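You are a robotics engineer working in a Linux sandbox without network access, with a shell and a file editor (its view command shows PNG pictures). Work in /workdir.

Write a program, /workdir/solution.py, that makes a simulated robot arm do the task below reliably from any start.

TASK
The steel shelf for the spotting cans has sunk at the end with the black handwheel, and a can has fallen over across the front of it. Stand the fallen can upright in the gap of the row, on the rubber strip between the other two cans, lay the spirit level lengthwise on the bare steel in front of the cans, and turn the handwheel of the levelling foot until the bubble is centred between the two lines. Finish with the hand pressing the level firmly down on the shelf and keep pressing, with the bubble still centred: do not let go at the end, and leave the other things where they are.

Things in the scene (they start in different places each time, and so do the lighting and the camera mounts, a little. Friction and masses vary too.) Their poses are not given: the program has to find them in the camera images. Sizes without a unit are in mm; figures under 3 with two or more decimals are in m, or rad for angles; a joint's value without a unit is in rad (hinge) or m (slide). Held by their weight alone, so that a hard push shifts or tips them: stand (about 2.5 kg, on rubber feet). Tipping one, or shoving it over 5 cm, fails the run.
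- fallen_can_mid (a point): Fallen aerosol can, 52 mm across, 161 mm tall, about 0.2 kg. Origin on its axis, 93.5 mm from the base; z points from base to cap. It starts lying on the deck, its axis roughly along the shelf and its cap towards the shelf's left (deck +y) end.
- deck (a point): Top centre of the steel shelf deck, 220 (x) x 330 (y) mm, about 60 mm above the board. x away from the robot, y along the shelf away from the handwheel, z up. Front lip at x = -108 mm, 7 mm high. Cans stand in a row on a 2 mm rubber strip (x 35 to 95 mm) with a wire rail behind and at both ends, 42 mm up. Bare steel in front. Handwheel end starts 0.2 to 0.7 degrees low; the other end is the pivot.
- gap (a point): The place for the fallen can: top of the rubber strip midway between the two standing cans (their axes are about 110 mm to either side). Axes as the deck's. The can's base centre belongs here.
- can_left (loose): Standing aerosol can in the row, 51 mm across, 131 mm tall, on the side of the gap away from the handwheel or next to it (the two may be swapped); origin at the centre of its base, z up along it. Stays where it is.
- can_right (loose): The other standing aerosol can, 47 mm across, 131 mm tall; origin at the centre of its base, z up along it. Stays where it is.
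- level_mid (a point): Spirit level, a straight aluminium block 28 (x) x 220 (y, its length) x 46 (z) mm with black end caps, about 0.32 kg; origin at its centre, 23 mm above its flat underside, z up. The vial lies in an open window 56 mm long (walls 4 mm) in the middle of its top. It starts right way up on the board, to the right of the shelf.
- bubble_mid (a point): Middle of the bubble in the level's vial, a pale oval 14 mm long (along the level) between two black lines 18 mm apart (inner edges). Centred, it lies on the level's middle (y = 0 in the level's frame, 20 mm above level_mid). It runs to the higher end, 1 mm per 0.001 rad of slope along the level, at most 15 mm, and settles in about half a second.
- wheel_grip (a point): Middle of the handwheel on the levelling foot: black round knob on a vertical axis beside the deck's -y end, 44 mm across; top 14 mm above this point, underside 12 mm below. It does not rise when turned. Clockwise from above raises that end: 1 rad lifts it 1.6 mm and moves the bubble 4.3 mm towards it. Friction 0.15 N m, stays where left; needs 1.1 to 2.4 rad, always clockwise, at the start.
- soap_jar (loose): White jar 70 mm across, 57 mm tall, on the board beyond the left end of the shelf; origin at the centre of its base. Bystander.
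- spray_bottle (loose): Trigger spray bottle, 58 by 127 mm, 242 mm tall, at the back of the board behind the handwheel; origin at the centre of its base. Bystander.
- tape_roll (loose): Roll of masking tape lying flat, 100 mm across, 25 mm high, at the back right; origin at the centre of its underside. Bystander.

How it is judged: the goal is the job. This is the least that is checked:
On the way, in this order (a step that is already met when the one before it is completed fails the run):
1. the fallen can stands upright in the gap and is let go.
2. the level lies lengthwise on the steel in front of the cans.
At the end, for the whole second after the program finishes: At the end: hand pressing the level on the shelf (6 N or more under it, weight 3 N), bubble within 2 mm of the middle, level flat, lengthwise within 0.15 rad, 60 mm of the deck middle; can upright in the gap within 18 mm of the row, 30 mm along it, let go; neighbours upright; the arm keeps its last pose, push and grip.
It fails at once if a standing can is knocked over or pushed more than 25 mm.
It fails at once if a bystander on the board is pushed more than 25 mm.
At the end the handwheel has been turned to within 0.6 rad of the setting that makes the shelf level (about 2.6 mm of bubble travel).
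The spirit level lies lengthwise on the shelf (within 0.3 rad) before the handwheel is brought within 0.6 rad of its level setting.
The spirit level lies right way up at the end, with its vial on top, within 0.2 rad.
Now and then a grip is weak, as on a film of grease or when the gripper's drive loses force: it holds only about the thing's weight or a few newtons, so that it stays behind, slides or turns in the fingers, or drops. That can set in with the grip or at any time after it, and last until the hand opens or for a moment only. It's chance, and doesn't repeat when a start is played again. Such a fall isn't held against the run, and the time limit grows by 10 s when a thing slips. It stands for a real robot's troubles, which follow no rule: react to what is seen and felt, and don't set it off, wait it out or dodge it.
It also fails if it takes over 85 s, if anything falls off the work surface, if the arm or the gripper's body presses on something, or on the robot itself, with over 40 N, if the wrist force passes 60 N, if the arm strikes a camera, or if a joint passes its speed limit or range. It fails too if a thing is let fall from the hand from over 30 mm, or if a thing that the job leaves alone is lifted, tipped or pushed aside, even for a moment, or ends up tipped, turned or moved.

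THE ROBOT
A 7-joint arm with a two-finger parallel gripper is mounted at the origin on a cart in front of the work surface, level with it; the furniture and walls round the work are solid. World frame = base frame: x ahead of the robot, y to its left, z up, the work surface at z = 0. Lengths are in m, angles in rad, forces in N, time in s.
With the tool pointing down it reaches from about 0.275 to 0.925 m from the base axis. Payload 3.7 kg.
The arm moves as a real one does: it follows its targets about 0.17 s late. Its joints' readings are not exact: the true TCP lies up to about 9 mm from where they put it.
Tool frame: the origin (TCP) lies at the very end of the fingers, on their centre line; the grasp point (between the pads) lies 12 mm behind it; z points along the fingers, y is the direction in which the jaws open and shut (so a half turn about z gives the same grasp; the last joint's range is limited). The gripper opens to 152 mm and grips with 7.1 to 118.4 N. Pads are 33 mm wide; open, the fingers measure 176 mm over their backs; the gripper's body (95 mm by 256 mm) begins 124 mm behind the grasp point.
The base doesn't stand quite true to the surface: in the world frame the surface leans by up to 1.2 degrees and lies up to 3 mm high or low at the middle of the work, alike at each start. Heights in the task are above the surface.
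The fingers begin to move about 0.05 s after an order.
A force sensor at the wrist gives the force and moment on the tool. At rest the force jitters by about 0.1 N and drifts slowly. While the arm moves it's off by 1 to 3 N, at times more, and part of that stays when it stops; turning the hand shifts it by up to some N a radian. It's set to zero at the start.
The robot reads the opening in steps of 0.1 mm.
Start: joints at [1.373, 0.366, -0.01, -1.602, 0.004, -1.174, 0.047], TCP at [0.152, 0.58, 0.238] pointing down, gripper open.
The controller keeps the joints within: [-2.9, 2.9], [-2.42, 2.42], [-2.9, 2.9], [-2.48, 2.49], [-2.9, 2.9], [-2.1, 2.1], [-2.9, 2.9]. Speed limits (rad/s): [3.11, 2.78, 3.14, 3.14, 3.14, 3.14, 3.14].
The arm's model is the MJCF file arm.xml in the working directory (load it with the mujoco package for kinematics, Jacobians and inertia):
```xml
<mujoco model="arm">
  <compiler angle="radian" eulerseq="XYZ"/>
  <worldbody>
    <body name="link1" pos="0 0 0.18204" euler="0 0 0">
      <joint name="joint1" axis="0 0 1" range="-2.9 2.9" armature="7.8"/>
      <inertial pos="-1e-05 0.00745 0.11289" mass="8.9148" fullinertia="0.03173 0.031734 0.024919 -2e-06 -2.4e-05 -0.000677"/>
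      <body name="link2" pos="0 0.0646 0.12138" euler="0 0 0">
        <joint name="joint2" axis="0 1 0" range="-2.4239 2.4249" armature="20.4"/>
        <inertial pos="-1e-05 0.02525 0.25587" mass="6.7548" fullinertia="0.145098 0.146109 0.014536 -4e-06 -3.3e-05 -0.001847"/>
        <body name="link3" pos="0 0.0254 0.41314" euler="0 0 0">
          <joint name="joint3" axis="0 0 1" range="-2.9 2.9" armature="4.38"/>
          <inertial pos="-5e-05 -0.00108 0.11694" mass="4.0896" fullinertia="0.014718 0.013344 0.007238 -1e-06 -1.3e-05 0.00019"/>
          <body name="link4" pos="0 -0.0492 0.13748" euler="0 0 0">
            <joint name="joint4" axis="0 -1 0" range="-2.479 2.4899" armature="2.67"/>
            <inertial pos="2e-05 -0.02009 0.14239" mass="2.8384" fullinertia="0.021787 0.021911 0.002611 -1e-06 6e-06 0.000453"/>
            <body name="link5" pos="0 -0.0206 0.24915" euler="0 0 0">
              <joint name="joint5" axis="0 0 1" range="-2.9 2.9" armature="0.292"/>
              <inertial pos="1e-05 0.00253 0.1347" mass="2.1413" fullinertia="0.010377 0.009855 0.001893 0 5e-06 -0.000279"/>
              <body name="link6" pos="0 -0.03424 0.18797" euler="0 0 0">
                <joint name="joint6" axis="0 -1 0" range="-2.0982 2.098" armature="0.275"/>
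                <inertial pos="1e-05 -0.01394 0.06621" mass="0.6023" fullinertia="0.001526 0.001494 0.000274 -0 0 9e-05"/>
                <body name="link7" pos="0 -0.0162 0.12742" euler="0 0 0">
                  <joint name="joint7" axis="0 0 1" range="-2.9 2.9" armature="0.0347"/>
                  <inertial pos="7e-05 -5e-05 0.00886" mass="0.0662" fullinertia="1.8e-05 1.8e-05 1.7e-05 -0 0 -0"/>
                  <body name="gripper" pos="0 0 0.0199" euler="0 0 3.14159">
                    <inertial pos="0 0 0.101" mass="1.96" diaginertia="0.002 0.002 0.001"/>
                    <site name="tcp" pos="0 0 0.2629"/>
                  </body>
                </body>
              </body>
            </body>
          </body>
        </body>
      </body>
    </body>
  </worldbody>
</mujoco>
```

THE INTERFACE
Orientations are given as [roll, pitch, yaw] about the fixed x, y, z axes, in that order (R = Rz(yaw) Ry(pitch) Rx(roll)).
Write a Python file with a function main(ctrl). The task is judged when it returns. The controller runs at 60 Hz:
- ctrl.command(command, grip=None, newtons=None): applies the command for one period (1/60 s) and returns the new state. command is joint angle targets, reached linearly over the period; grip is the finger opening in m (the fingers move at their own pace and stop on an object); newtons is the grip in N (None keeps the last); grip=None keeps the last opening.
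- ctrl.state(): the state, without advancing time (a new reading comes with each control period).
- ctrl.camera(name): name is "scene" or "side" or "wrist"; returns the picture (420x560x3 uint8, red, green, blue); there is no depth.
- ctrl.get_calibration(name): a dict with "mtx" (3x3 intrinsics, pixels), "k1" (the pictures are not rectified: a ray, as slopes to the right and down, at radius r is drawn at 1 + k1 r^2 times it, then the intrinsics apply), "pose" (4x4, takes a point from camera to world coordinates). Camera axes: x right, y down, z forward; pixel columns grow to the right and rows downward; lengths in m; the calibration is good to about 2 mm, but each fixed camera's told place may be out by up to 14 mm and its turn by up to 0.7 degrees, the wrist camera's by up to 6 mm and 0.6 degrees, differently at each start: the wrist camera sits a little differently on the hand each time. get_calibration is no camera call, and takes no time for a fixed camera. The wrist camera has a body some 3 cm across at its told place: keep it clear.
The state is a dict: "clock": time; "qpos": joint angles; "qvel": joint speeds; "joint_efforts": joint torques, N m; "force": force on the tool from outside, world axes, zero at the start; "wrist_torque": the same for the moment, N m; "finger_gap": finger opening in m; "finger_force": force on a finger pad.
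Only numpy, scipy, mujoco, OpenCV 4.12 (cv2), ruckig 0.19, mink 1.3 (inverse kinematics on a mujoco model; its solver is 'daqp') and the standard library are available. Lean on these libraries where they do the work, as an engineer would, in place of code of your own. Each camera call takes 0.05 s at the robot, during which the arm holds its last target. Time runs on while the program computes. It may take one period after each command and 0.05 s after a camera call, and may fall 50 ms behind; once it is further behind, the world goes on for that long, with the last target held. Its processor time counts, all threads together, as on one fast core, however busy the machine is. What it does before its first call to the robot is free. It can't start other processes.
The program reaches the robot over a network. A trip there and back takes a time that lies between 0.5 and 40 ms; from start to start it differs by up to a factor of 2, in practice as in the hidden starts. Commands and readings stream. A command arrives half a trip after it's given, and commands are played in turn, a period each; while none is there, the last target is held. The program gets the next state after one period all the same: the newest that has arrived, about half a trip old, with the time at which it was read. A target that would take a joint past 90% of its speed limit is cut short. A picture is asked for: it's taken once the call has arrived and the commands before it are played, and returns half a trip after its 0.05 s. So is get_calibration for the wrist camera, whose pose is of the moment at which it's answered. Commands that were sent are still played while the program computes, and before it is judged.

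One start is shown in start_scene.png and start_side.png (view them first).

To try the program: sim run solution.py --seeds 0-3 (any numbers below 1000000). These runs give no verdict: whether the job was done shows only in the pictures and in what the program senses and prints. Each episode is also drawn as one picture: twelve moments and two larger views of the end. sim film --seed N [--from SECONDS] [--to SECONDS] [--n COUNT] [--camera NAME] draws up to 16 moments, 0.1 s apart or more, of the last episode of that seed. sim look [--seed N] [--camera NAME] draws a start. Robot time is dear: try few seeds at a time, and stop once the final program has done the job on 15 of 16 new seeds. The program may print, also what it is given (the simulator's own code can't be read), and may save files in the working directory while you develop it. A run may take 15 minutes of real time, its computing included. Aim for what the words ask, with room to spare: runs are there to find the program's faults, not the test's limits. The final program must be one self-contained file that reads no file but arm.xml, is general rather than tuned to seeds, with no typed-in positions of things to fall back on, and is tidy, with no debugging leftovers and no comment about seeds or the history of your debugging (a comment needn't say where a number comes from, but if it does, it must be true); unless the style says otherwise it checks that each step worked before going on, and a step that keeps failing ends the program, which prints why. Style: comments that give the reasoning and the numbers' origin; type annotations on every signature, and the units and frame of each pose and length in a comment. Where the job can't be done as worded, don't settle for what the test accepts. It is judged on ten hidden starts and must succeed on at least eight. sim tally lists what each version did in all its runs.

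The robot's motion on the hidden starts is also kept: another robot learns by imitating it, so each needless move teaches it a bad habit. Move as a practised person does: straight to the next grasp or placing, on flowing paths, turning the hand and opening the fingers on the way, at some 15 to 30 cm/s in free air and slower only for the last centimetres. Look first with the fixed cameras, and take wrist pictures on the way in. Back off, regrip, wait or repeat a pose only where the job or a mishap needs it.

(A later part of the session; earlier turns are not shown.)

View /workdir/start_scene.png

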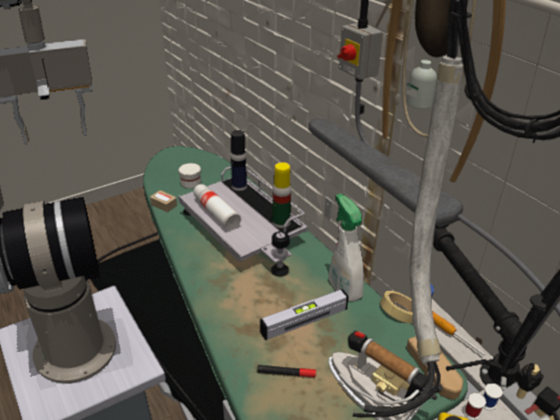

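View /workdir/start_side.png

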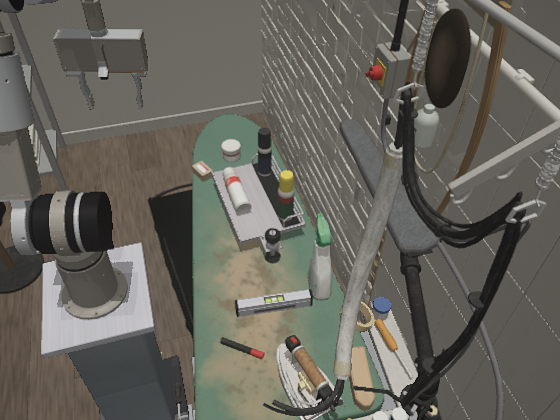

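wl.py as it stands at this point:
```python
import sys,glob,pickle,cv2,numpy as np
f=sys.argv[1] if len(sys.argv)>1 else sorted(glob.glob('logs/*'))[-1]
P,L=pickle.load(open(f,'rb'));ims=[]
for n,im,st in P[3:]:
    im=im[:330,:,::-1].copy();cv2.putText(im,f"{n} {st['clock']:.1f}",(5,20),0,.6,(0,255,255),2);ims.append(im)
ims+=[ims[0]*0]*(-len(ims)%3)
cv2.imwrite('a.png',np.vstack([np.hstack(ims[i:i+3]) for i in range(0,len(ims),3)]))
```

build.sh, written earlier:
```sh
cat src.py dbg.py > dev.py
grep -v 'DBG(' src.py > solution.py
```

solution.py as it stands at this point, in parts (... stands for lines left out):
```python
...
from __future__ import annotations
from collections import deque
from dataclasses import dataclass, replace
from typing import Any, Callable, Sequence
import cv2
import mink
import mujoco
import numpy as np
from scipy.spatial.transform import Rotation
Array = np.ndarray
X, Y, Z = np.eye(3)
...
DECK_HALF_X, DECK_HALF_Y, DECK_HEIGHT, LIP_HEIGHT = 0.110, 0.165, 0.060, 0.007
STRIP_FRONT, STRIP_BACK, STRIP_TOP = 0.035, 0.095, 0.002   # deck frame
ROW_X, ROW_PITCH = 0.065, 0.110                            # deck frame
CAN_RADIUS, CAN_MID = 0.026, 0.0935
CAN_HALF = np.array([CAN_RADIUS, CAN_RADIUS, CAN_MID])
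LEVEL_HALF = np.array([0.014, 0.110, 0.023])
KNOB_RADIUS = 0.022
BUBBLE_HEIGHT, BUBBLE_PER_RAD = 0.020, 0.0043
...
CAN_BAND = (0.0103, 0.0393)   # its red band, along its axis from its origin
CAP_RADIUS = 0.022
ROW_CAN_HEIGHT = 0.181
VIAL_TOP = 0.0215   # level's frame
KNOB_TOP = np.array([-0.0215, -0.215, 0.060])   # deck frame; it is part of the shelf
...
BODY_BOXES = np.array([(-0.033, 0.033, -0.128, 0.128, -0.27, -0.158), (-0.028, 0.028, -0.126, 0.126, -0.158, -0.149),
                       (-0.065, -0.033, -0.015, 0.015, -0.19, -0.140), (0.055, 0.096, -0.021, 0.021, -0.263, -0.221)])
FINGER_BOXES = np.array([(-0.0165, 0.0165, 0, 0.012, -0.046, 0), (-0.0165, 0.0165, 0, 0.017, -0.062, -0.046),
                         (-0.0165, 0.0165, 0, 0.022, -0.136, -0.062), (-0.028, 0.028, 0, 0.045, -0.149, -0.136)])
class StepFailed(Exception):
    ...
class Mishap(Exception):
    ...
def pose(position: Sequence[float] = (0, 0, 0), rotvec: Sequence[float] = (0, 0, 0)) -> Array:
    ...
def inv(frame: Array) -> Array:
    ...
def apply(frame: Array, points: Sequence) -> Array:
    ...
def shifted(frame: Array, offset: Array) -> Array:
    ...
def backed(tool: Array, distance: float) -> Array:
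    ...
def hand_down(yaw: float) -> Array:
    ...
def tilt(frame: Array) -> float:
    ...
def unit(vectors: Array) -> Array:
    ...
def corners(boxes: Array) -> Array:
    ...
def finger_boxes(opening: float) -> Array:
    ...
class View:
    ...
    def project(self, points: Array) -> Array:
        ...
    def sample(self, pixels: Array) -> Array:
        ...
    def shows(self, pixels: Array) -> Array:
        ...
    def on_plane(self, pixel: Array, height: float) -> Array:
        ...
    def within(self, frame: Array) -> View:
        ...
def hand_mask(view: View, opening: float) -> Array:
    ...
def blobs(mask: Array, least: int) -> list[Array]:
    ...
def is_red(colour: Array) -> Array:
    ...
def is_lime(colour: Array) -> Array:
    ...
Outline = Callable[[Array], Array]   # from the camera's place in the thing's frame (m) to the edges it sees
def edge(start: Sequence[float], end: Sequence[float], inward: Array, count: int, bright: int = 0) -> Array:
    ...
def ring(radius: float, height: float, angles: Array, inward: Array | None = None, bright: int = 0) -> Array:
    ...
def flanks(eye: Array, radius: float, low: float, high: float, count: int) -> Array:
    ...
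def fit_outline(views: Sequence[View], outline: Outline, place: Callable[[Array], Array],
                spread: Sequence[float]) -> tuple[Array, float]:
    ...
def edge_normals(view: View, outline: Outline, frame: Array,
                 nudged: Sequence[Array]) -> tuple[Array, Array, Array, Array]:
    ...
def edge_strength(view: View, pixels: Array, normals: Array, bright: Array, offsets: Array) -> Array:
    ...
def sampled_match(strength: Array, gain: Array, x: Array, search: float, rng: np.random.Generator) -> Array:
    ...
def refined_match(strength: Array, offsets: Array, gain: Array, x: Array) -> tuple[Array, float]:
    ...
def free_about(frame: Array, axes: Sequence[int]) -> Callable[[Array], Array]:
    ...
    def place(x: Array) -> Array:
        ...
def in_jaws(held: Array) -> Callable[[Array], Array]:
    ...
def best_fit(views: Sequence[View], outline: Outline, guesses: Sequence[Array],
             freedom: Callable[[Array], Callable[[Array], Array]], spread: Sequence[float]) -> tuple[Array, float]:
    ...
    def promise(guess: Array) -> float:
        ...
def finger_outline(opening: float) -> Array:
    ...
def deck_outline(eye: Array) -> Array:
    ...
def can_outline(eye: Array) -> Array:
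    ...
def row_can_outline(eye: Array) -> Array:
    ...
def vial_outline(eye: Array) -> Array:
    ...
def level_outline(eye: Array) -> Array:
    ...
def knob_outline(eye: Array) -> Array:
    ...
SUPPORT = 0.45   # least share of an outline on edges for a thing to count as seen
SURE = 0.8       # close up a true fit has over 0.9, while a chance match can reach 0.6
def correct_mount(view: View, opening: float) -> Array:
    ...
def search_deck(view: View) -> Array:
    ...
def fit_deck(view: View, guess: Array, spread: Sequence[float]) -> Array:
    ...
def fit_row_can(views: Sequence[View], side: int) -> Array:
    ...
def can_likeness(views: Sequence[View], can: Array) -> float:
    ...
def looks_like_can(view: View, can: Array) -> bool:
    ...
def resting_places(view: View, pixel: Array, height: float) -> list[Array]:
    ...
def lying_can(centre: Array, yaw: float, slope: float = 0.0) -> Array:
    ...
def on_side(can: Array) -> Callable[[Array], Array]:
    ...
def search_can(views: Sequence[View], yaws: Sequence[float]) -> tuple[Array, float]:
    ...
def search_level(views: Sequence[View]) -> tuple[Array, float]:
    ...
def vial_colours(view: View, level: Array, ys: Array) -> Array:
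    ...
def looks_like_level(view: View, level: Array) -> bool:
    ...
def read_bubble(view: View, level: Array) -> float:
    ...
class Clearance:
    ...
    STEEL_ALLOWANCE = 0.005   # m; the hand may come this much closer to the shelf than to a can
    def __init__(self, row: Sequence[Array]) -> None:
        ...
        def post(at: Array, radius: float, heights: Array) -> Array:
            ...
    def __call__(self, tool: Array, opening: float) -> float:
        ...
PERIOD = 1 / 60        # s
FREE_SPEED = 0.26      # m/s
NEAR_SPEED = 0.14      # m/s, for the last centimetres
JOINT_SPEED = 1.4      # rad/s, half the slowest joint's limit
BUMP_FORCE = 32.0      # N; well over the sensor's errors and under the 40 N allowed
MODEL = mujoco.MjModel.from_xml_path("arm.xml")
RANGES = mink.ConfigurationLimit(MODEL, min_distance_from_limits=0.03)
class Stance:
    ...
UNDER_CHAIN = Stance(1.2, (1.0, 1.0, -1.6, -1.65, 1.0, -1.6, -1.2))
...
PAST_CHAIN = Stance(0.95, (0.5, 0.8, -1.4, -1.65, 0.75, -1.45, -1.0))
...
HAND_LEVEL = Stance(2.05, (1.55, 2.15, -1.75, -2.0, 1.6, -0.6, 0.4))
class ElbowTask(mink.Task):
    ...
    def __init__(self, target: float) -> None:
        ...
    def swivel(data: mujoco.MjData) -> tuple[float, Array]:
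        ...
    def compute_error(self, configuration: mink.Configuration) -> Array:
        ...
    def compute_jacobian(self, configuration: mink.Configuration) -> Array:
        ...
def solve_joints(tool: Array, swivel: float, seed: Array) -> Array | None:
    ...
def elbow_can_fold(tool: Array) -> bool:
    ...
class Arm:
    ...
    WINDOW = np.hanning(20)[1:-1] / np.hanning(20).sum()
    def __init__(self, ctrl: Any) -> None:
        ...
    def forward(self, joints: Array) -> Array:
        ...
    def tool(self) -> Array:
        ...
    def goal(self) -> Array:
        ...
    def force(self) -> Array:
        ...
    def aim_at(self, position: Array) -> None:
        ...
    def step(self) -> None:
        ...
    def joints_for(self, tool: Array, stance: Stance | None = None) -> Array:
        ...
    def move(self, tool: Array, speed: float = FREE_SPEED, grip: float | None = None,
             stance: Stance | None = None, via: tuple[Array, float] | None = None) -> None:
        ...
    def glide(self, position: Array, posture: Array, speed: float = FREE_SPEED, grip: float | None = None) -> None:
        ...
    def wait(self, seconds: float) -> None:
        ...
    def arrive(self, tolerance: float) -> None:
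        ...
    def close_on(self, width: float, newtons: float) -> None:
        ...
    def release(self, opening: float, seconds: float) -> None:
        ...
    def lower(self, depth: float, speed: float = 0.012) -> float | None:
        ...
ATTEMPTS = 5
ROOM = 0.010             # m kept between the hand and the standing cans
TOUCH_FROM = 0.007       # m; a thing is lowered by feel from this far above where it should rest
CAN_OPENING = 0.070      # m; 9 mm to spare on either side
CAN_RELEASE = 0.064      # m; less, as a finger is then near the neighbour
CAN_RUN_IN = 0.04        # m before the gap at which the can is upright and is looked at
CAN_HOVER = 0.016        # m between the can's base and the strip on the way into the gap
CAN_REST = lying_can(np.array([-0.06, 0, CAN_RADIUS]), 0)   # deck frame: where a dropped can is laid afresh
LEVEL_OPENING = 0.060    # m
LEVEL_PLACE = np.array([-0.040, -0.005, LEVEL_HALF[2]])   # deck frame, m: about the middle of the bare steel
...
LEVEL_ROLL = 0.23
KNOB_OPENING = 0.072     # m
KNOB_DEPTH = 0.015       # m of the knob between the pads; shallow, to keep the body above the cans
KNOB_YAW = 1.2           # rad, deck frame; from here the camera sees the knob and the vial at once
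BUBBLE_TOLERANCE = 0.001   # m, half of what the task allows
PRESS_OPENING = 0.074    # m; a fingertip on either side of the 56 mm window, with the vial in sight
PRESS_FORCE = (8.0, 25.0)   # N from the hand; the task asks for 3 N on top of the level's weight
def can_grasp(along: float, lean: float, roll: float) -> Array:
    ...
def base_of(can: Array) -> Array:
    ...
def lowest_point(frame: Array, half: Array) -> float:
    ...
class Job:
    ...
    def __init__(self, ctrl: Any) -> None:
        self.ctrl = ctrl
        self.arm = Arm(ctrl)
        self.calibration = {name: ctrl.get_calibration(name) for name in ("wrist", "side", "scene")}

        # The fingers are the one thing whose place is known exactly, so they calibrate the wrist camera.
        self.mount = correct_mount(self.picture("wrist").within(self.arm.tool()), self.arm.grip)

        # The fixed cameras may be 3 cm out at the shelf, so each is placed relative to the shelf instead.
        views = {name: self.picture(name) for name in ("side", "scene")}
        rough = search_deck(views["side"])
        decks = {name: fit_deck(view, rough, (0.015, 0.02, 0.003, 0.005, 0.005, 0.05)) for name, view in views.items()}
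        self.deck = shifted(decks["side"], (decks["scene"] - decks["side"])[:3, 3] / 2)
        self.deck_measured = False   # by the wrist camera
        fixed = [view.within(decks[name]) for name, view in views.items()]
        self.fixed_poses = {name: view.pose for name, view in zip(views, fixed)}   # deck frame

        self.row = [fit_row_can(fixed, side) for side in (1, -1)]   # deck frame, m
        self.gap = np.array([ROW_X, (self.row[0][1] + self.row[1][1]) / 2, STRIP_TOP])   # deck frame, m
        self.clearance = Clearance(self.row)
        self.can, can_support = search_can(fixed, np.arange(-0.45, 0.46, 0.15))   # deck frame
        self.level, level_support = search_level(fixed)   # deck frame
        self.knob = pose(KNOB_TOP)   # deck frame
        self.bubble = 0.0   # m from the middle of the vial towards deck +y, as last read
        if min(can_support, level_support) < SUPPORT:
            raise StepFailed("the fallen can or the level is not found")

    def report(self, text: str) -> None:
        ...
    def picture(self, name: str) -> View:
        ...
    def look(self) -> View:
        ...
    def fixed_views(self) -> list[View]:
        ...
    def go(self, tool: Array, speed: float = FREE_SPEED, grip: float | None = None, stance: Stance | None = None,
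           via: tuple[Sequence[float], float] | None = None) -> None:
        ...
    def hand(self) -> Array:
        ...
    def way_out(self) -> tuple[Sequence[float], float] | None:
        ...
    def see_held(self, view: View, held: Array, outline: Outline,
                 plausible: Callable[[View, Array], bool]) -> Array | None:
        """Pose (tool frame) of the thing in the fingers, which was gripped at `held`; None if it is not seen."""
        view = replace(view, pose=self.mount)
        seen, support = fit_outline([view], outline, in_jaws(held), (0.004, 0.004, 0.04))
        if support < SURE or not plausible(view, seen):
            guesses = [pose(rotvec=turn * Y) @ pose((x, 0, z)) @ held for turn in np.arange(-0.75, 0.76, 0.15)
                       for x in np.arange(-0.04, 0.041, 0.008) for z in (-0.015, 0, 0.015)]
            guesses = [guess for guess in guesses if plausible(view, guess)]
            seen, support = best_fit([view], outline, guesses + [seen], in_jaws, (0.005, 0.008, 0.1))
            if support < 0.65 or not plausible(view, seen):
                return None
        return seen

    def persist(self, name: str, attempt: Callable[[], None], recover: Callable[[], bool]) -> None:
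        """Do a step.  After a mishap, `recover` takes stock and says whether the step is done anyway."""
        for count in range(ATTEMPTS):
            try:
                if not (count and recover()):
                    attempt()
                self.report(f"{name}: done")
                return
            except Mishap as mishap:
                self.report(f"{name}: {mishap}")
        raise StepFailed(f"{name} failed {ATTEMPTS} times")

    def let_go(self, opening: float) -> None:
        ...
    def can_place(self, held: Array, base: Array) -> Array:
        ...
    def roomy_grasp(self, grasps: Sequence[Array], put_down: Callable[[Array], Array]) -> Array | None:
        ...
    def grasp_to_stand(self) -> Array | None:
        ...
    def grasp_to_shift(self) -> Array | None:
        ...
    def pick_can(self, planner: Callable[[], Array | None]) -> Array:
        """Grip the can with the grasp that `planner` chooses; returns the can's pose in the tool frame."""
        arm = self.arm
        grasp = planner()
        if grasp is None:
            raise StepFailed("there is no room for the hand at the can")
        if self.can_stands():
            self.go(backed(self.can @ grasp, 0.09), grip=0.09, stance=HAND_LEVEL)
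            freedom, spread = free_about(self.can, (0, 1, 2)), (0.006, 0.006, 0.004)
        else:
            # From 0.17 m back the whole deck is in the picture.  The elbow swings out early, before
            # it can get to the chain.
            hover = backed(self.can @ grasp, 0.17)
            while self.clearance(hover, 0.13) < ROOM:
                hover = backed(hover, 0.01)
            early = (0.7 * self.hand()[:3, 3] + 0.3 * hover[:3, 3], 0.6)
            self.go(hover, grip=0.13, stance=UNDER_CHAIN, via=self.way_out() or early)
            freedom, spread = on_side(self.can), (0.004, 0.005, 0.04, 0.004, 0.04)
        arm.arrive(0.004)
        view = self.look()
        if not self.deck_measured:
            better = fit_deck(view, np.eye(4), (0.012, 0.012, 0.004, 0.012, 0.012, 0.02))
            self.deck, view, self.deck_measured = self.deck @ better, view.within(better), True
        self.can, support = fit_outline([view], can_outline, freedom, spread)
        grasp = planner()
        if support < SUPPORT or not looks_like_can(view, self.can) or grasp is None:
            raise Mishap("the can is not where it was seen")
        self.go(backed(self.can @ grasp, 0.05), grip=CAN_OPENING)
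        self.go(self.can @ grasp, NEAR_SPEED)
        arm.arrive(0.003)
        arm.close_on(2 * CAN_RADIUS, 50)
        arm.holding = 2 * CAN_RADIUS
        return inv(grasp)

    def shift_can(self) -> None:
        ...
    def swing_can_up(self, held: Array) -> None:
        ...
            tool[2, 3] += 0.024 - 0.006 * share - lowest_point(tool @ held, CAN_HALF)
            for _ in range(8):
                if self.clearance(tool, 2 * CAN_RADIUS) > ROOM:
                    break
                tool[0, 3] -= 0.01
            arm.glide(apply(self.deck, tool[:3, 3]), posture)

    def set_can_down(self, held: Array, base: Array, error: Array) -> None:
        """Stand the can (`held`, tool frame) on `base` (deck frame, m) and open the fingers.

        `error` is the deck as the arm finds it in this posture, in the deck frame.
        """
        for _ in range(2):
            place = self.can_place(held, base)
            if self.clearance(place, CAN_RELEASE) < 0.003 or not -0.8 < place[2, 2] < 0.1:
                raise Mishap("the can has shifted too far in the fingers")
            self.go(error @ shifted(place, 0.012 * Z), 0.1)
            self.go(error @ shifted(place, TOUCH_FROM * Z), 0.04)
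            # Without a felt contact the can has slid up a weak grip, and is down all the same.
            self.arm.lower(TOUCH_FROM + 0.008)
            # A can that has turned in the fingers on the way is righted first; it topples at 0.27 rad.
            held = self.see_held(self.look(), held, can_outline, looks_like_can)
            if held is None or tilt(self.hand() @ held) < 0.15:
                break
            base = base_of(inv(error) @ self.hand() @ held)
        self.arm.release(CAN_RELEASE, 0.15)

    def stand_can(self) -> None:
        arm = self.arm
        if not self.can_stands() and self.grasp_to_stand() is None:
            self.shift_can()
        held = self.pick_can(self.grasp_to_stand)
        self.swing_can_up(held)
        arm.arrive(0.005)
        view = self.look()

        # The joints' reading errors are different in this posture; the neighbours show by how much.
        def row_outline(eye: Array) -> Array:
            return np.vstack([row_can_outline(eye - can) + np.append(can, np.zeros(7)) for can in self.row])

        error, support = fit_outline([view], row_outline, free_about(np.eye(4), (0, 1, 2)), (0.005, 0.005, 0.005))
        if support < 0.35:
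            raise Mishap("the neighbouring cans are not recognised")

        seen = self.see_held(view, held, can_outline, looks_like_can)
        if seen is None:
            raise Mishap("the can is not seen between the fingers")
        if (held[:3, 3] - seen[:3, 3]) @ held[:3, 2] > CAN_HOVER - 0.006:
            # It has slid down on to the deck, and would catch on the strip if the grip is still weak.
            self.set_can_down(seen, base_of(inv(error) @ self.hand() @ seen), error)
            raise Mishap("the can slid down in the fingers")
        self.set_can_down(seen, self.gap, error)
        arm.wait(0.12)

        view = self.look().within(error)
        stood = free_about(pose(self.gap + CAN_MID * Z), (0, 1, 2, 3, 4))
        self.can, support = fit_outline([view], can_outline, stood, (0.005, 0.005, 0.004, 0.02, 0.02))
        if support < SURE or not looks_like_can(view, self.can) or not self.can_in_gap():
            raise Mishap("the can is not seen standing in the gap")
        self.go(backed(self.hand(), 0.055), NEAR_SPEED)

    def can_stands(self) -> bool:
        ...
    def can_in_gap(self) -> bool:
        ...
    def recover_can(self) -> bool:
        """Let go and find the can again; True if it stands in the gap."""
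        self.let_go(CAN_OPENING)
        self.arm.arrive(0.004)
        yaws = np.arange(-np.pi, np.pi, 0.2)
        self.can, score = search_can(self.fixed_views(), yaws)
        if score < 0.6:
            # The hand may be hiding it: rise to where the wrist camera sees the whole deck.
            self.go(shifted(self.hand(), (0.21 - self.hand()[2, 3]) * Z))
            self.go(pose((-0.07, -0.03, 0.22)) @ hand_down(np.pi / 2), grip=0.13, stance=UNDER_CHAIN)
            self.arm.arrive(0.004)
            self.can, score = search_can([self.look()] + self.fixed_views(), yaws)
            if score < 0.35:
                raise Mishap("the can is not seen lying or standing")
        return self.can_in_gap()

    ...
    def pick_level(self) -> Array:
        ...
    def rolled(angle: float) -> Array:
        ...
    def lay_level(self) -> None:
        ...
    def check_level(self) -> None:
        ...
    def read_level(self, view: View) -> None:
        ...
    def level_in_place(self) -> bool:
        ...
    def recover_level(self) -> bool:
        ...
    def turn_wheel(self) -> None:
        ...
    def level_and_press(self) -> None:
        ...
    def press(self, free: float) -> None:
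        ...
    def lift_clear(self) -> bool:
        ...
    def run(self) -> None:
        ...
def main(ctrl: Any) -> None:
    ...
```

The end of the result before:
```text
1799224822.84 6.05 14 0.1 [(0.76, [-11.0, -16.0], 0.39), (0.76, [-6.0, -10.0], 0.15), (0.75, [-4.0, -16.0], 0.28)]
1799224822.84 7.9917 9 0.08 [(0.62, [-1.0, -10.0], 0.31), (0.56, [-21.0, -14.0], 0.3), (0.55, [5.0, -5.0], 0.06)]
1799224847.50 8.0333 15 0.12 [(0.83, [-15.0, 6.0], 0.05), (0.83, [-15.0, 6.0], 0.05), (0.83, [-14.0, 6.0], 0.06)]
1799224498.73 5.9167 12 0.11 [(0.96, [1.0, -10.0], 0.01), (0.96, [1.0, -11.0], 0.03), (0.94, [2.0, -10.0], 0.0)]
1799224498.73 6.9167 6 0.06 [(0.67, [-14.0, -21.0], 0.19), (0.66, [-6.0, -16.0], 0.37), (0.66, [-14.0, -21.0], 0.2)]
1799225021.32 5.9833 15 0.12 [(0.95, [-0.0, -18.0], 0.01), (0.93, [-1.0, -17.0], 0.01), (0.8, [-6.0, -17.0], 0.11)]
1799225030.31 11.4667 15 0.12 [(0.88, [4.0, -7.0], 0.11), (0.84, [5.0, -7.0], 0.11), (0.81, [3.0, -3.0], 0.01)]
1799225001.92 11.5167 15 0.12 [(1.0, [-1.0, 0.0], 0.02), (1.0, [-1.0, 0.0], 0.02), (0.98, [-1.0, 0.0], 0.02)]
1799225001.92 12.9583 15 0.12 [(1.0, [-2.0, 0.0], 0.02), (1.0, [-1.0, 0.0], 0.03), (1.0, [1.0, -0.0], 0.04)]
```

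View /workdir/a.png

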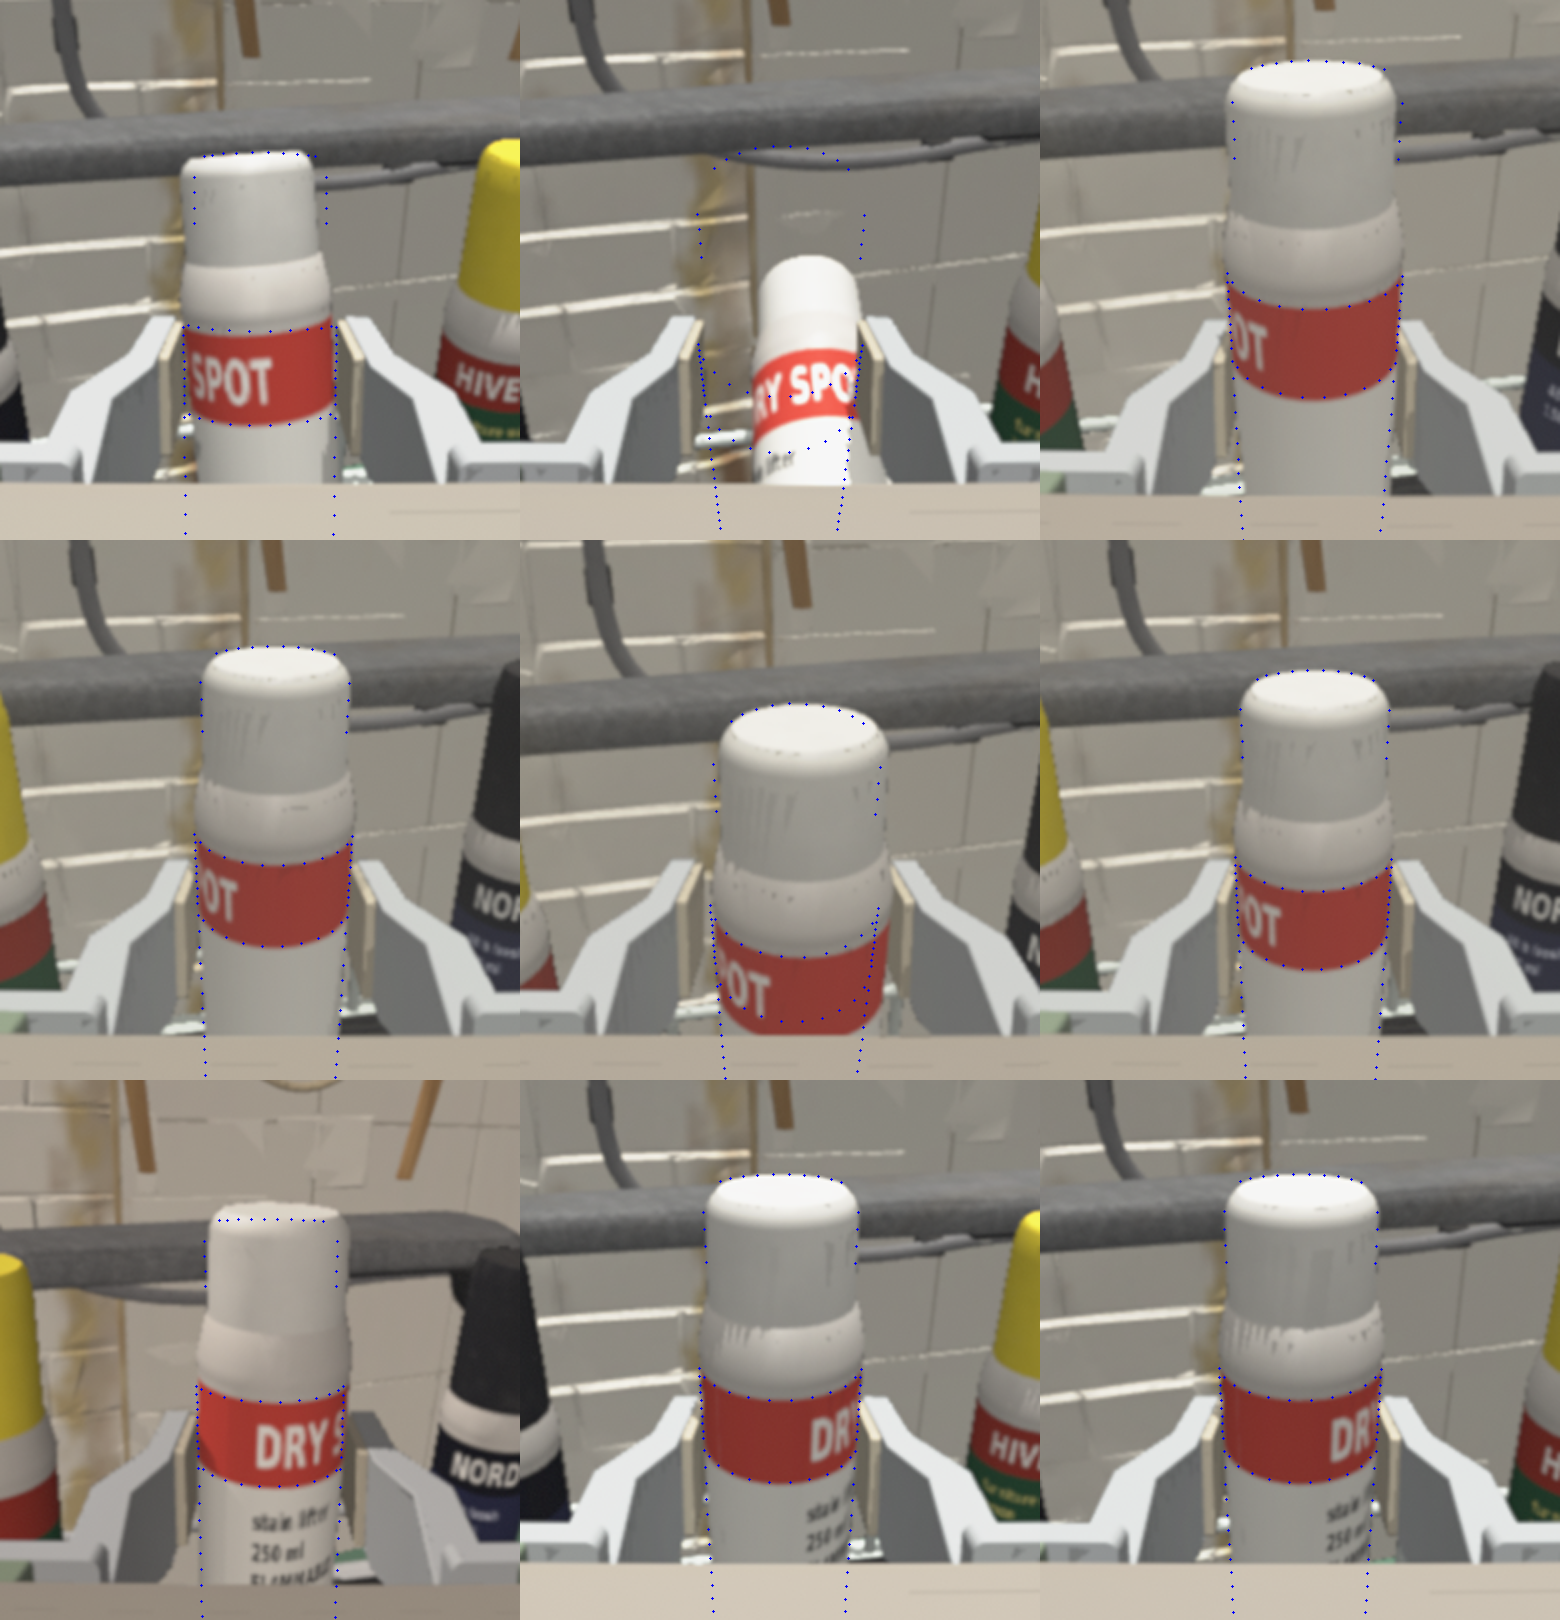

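```bash
cd /workdir && cat > ed5.py <<'E'
exec(open('ed1.py').read().split("rep('''")[0])
between("        seen, support = fit_outline([view], outline, in_jaws(held), (0.004","    def persist",'''        seen, support = fit_outline([view], outline, in_jaws(held), (0.004, 0.004, 0.04))
        DBG("held", (inv(held) @ seen)[:3, 3], tilt(inv(held) @ seen), support, plausible(view, seen))
        support *= plausible(view, seen)
        if support < SURE:
            guesses = [pose(rotvec=turn * Y) @ pose(slide * X) @ held
                       for turn in np.linspace(-0.6, 0.6, 5) for slide in np.linspace(-0.036, 0.036, 7)]
            fits = [fit_outline([view], outline, in_jaws(guess), (0.006, 0.008, 0.12))
                    for guess in guesses if plausible(view, guess)]
            # Poor contrast lowers the support too, so a slip is believed only if it fits clearly better.
            fits = [fit for fit in fits if fit[1] > support + 0.2 and plausible(view, fit[0])]
            seen, support = max(fits, key=lambda fit: fit[1], default=(seen, support))
            DBG("held again", (inv(held) @ seen)[:3, 3], tilt(inv(held) @ seen), support)
        return seen if support > 0.65 else None

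''')
open('src.py','w').write(s)
E
python ed5.py && sh build.sh
mk(){ (cat dev.py; echo "INJ=$2"; cat inj.py; echo 'Job.run=lambda s:(s.persist("can",s.stand_can,s.recover_can),s.arm.wait(.5))') > $1; }
mk i1.py "[(.052,1.2,1.7)]"; mk i2.py "[(.052,0.95,.7)]"; mk i3.py "[(.052,1.5,.12)]"
(sim run i1.py --seeds 12 > o1.txt &  sim run i2.py --seeds 14 > o2.txt & sim run i3.py --seeds 15 > o3.txt & wait); cat o1.txt o2.txt o3.txt | grep -v -e turning -e ' deck \[' 
```

```text
seed 12: ran (15.84 s, 0.43 s of it while the program computed)
  peaks (forces smoothed over 0.04 s; joint_speed as a share of its limit): {'wrist_N': 10.02, 'joint_speed': 0.51}
  printed:
      0.4  . start [array([0.0594, 0.1094, 0.002 ]), array([ 0.0639, -0.1076,  0.002 ])] [-0.07   -0.0077  0.026 ] 0.9479 [-0.0114 -0.4011 -0.037 ] 1.0
      0.4  . plan [0.0087 0.     0.0027] [ 0.9664  0.     -0.2571] 0.0111
      0.4  . plan [0.0087 0.     0.0027] [ 0.9664  0.     -0.2571] 0.0111
      2.8  . deck world [0.5377 0.2224 0.065 ] [ 0.0199 -0.008  -0.0902]
      2.8  . can [-0.0677 -0.0064  0.026 ] 0.9896 1.0
      2.8  . plan [0.0087 0.     0.0027] [ 0.9664  0.     -0.2571] 0.0111
      4.2  . closed 0.0514 49.9919 [-0.4295  0.4676  1.0574]
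      6.0  . row [-0.0052  0.0029 -0.0019] 0.6286
      6.0  . held [-0.0019  0.      0.0029] 0.0367 0.5577 True
      6.2  . held again [-0.0056  0.     -0.0104] 0.1547 0.7857
      7.2  . touch after 0.0078 0.1784
      7.3  . held [-0.0039  0.     -0.0083] 0.0123 0.975 True
      7.4 s  can: the can slid down in the fingers
      8.9  . refound [0.0079 0.0096 0.0935] [0. 0. 1.] 0.9844
      8.9  . plan [ 0.0077 -0.0016  0.0157] [ 0.8601 -0.1743 -0.4794] 0.0336
      9.7  . can [0.0049 0.0098 0.091 ] 0.9884 1.0
      9.7  . plan [ 0.0077 -0.0016  0.0157] [ 0.8601 -0.1743 -0.4794] 0.0336
     10.9  . closed 0.0514 49.9499 [0.7656 1.0347 2.7613]
     11.9  . row [-0.0043  0.0019  0.0003] 0.7917
     11.9  . held [ 0.0004 -0.0001 -0.0005] 0.0103 0.9556 True
     13.2  . touch after 0.0112 0.1764
     13.3  . held [ 0.0003 -0.0001 -0.0004] 0.0004 0.9783 True
     13.6  . stood [ 0.0645 -0.0006  0.0937] 0.0104 0.9429 1.0
     14.0 s  can: done
    logs/1799225113.47.pkl
seed 12 drawn, picture: /workdir/pics/film_45_12.png
1 run
seed 14: ran (24.03 s, 0.7 s of it while the program computed)
  peaks (forces smoothed over 0.04 s; joint_speed as a share of its limit): {'wrist_N': 9.75, 'joint_speed': 0.58}
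  printed:
      0.4  . start [array([0.0623, 0.1107, 0.002 ]), array([ 0.061 , -0.1106,  0.002 ])] [-0.0621  0.0209  0.026 ] 0.9844 [-0.1325 -0.3447 -0.037 ] 1.0
      0.4  . plan [ 0.0089  0.     -0.004 ] [ 0.9856  0.     -0.1692] 0.0122
      0.4  . plan [ 0.0089  0.     -0.004 ] [ 0.9856  0.     -0.1692] 0.0122
      3.2  . deck world [0.5668 0.163  0.068 ] [0.0071 0.0032 0.1159]
      3.2  . can [-0.061   0.0231  0.026 ] 0.9792 1.0
      3.2  . plan [0.009  0.     0.0042] [ 0.996   0.     -0.0899] 0.0139
      4.5  . closed 0.0514 49.98 [-0.2549  0.1975  1.4373]
      6.3 s  can: it slid out of the fingers
      7.6  . refound [ 0.022  -0.0653  0.026 ] [0.792  0.6105 0.    ] 0.8322
      7.8  . plan [ 0.0086 -0.0027 -0.06  ] [ 0.9553 -0.2955  0.    ] 0.0085
      9.4  . can [ 0.0212 -0.0697  0.026 ] 0.9479 1.0
      9.5  . plan [ 0.0086 -0.0027 -0.06  ] [ 0.9553 -0.2955  0.    ] 0.0085
     10.9  . closed 0.0514 49.9877 [-0.1292  0.1436 -0.6022]
     14.8  . touch after 0.0102 0.0858
     15.2  . plan [ 0.0087  0.     -0.0048] [ 0.9664  0.     -0.2571] 0.0113
     16.7  . can [-0.059   0.0049  0.026 ] 0.9792 1.0
     16.7  . plan [ 0.0087  0.     -0.0048] [ 0.9664  0.     -0.2571] 0.0106
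     18.1  . closed 0.0513 49.9918 [ 0.3731 -0.0925  1.3418]
     20.1  . row [-0.0043  0.0014 -0.0045] 0.863
     20.1  . held [ 0.0038  0.     -0.0024] 0.0099 1.0 True
     21.4  . touch after 0.011 0.157
     21.5  . held [ 0.0005  0.     -0.0001] 0.0001 0.9825 True
     21.8  . stood [ 0.0651 -0.0047  0.0957] 0.0146 0.9868 1.0
     22.2 s  can: done
    logs/1799225125.64.pkl
seed 14 drawn, picture: /workdir/pics/film_44_14.png
1 run
seed 15: ran (20.28 s, 0.88 s of it while the program computed)
  peaks (forces smoothed over 0.04 s; joint_speed as a share of its limit): {'wrist_N': 13.41, 'joint_speed': 0.48}
  printed:
      0.4  . start [array([0.0593, 0.1083, 0.002 ]), array([ 0.0617, -0.1072,  0.002 ])] [-0.0725  0.0322  0.026 ] 0.9479 [-0.0196 -0.43   -0.037 ] 1.0
      0.4  . plan [0.009 0.    0.005] [1. 0. 0.] 0.011
      0.4  . plan [0.009 0.    0.005] [1. 0. 0.] 0.011
      3.1  . deck world [0.5606 0.2067 0.0673] [ 0.0144 -0.0002 -0.1287]
      3.1  . can [-0.0705  0.0347  0.026 ] 0.9792 1.0
      3.1  . plan [ 0.009   0.     -0.0025] [1. 0. 0.] 0.0114
      4.5  . closed 0.0514 49.9898 [-0.197   0.402  -0.0771]
      6.4  . row [-0.0091  0.0038 -0.0056] 0.7941
      6.4  . held [ 0.0002  0.     -0.0068] 0.0366 0.4286 True
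      6.5  . held again [-0.0016  0.     -0.0238] 0.388 0.8649
      6.4 s  can: the can has shifted too far in the fingers
      7.8  . touch after 0.0086 0.1756
      9.2  . refound [0.0436 0.0872 0.0585] [0.7494 0.5517 0.3661] 0.3106
     12.2  . refound above [-0.0513  0.0027  0.0935] [0. 0. 1.] 0.6088
     12.2  . plan [ 0.0077 -0.0016  0.0157] [ 0.8601 -0.1743 -0.4794] 0.034
     14.0  . can [-0.0554  0.0061  0.0875] 0.9767 1.0
     14.0  . plan [ 0.0077 -0.0016  0.0157] [ 0.8601 -0.1743 -0.4794] 0.034
     15.1  . closed 0.0514 49.9618 [-0.0792 -0.7043  2.5172]
     16.3  . row [-0.0079  0.0036 -0.0011] 0.7429
     16.3  . held [ 0.0001 -0.     -0.0002] 0.0075 0.9333 True
     17.7  . touch after 0.0114 0.1759
     17.8  . held [-0.0001  0.     -0.0001] 0.0044 0.8889 True
     18.1  . stood [ 0.0649 -0.001   0.0934] 0.0052 1.0 1.0
     18.5 s  can: done
    logs/1799225137.37.pkl
seed 15 drawn, picture: /workdir/pics/film_46_15.png
1 run
```

```bash
cd /workdir && cat > ed6.py <<'E'
exec(open('ed1.py').read().split("rep('''")[0])
rep('''    def set_can_down(self, held: Array, base: Array, error: Array) -> None:
        """Stand the can (`held`, tool frame) on `base` (deck frame, m) and open the fingers.

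        `error` is the deck as the arm finds it in this posture, in the deck frame.
        """
''','''    def set_can_down(self, held: Array, base: Array) -> None:
        """Stand the can (`held`, tool frame) on `base` (deck frame, m) and open the fingers."""
''')
s=s.replace("self.go(error @","self.go(self.skew @").replace("inv(error)","inv(self.skew)").replace(", error)\n",")\n").replace(".within(error)",".within(self.skew)")
rep('''        error, support = fit_outline([view], row_outline, free_about(np.eye(4), (0, 1, 2)), (0.005, 0.005, 0.005))
        DBG("row", error[:3, 3], support)''','''        self.skew, support = fit_outline([view], row_outline, free_about(np.eye(4), (0, 1, 2)), (0.005, 0.005, 0.005))
        DBG("row", self.skew[:3, 3], support)''')
rep('''        self.deck_measured = False   # by the wrist camera
''','''        self.deck_measured = False   # by the wrist camera
        self.skew = np.eye(4)   # deck frame: where the arm finds the deck when the hand is level
''')
rep("search_can(self.fixed_views(), yaws)","search_can([self.look().within(self.skew)] + self.fixed_views(), yaws)")
rep("        if score < 0.6:\n            # The hand may","        if score < SUPPORT:\n            # The hand may")
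rep('''            self.go(backed(self.can @ grasp, 0.09), grip=0.09, stance=HAND_LEVEL)
''','''            # A hand that comes from above stays high until it is past the cap.
            ready = backed(self.can @ grasp, 0.09)
            over = (np.append(ready[:2, 3], max(ready[2, 3], self.hand()[2, 3])), 0.8)
            self.go(ready, grip=0.09, stance=HAND_LEVEL, via=None if arm.stance is HAND_LEVEL else over)
''')
open('src.py','w').write(s)
E
python ed6.py && sh build.sh; grep -n "error" src.py | sed -n 1,20p; python wl.py logs/1799225137.37.pkl;  python -c "
import cv2;a=cv2.imread('a.png');cv2.imwrite('a.png',a[:990])"
```

View /workdir/a.png

```text
295:        # Cauchy weights for an error of half a pixel; the identity term is the prior on the parameters.
555:    # Measured from the vial itself, so that an error in the level's height does not enter by parallax.
612:BUMP_FORCE = 32.0      # N; well over the sensor's errors and under the 40 N allowed
649:    def compute_error(self, configuration: mink.Configuration) -> Array:
669:    error = np.abs(hand.compute_error(configuration))
670:    return configuration.q if error[:3].max() < 0.003 and error[3:].max() < 0.02 else None
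1159:        # The joints' reading errors are different in this posture; the neighbours show by how much.
1342:            # Give way to sideways force beyond the sensor's error, so as not to drag the shelf along.
```

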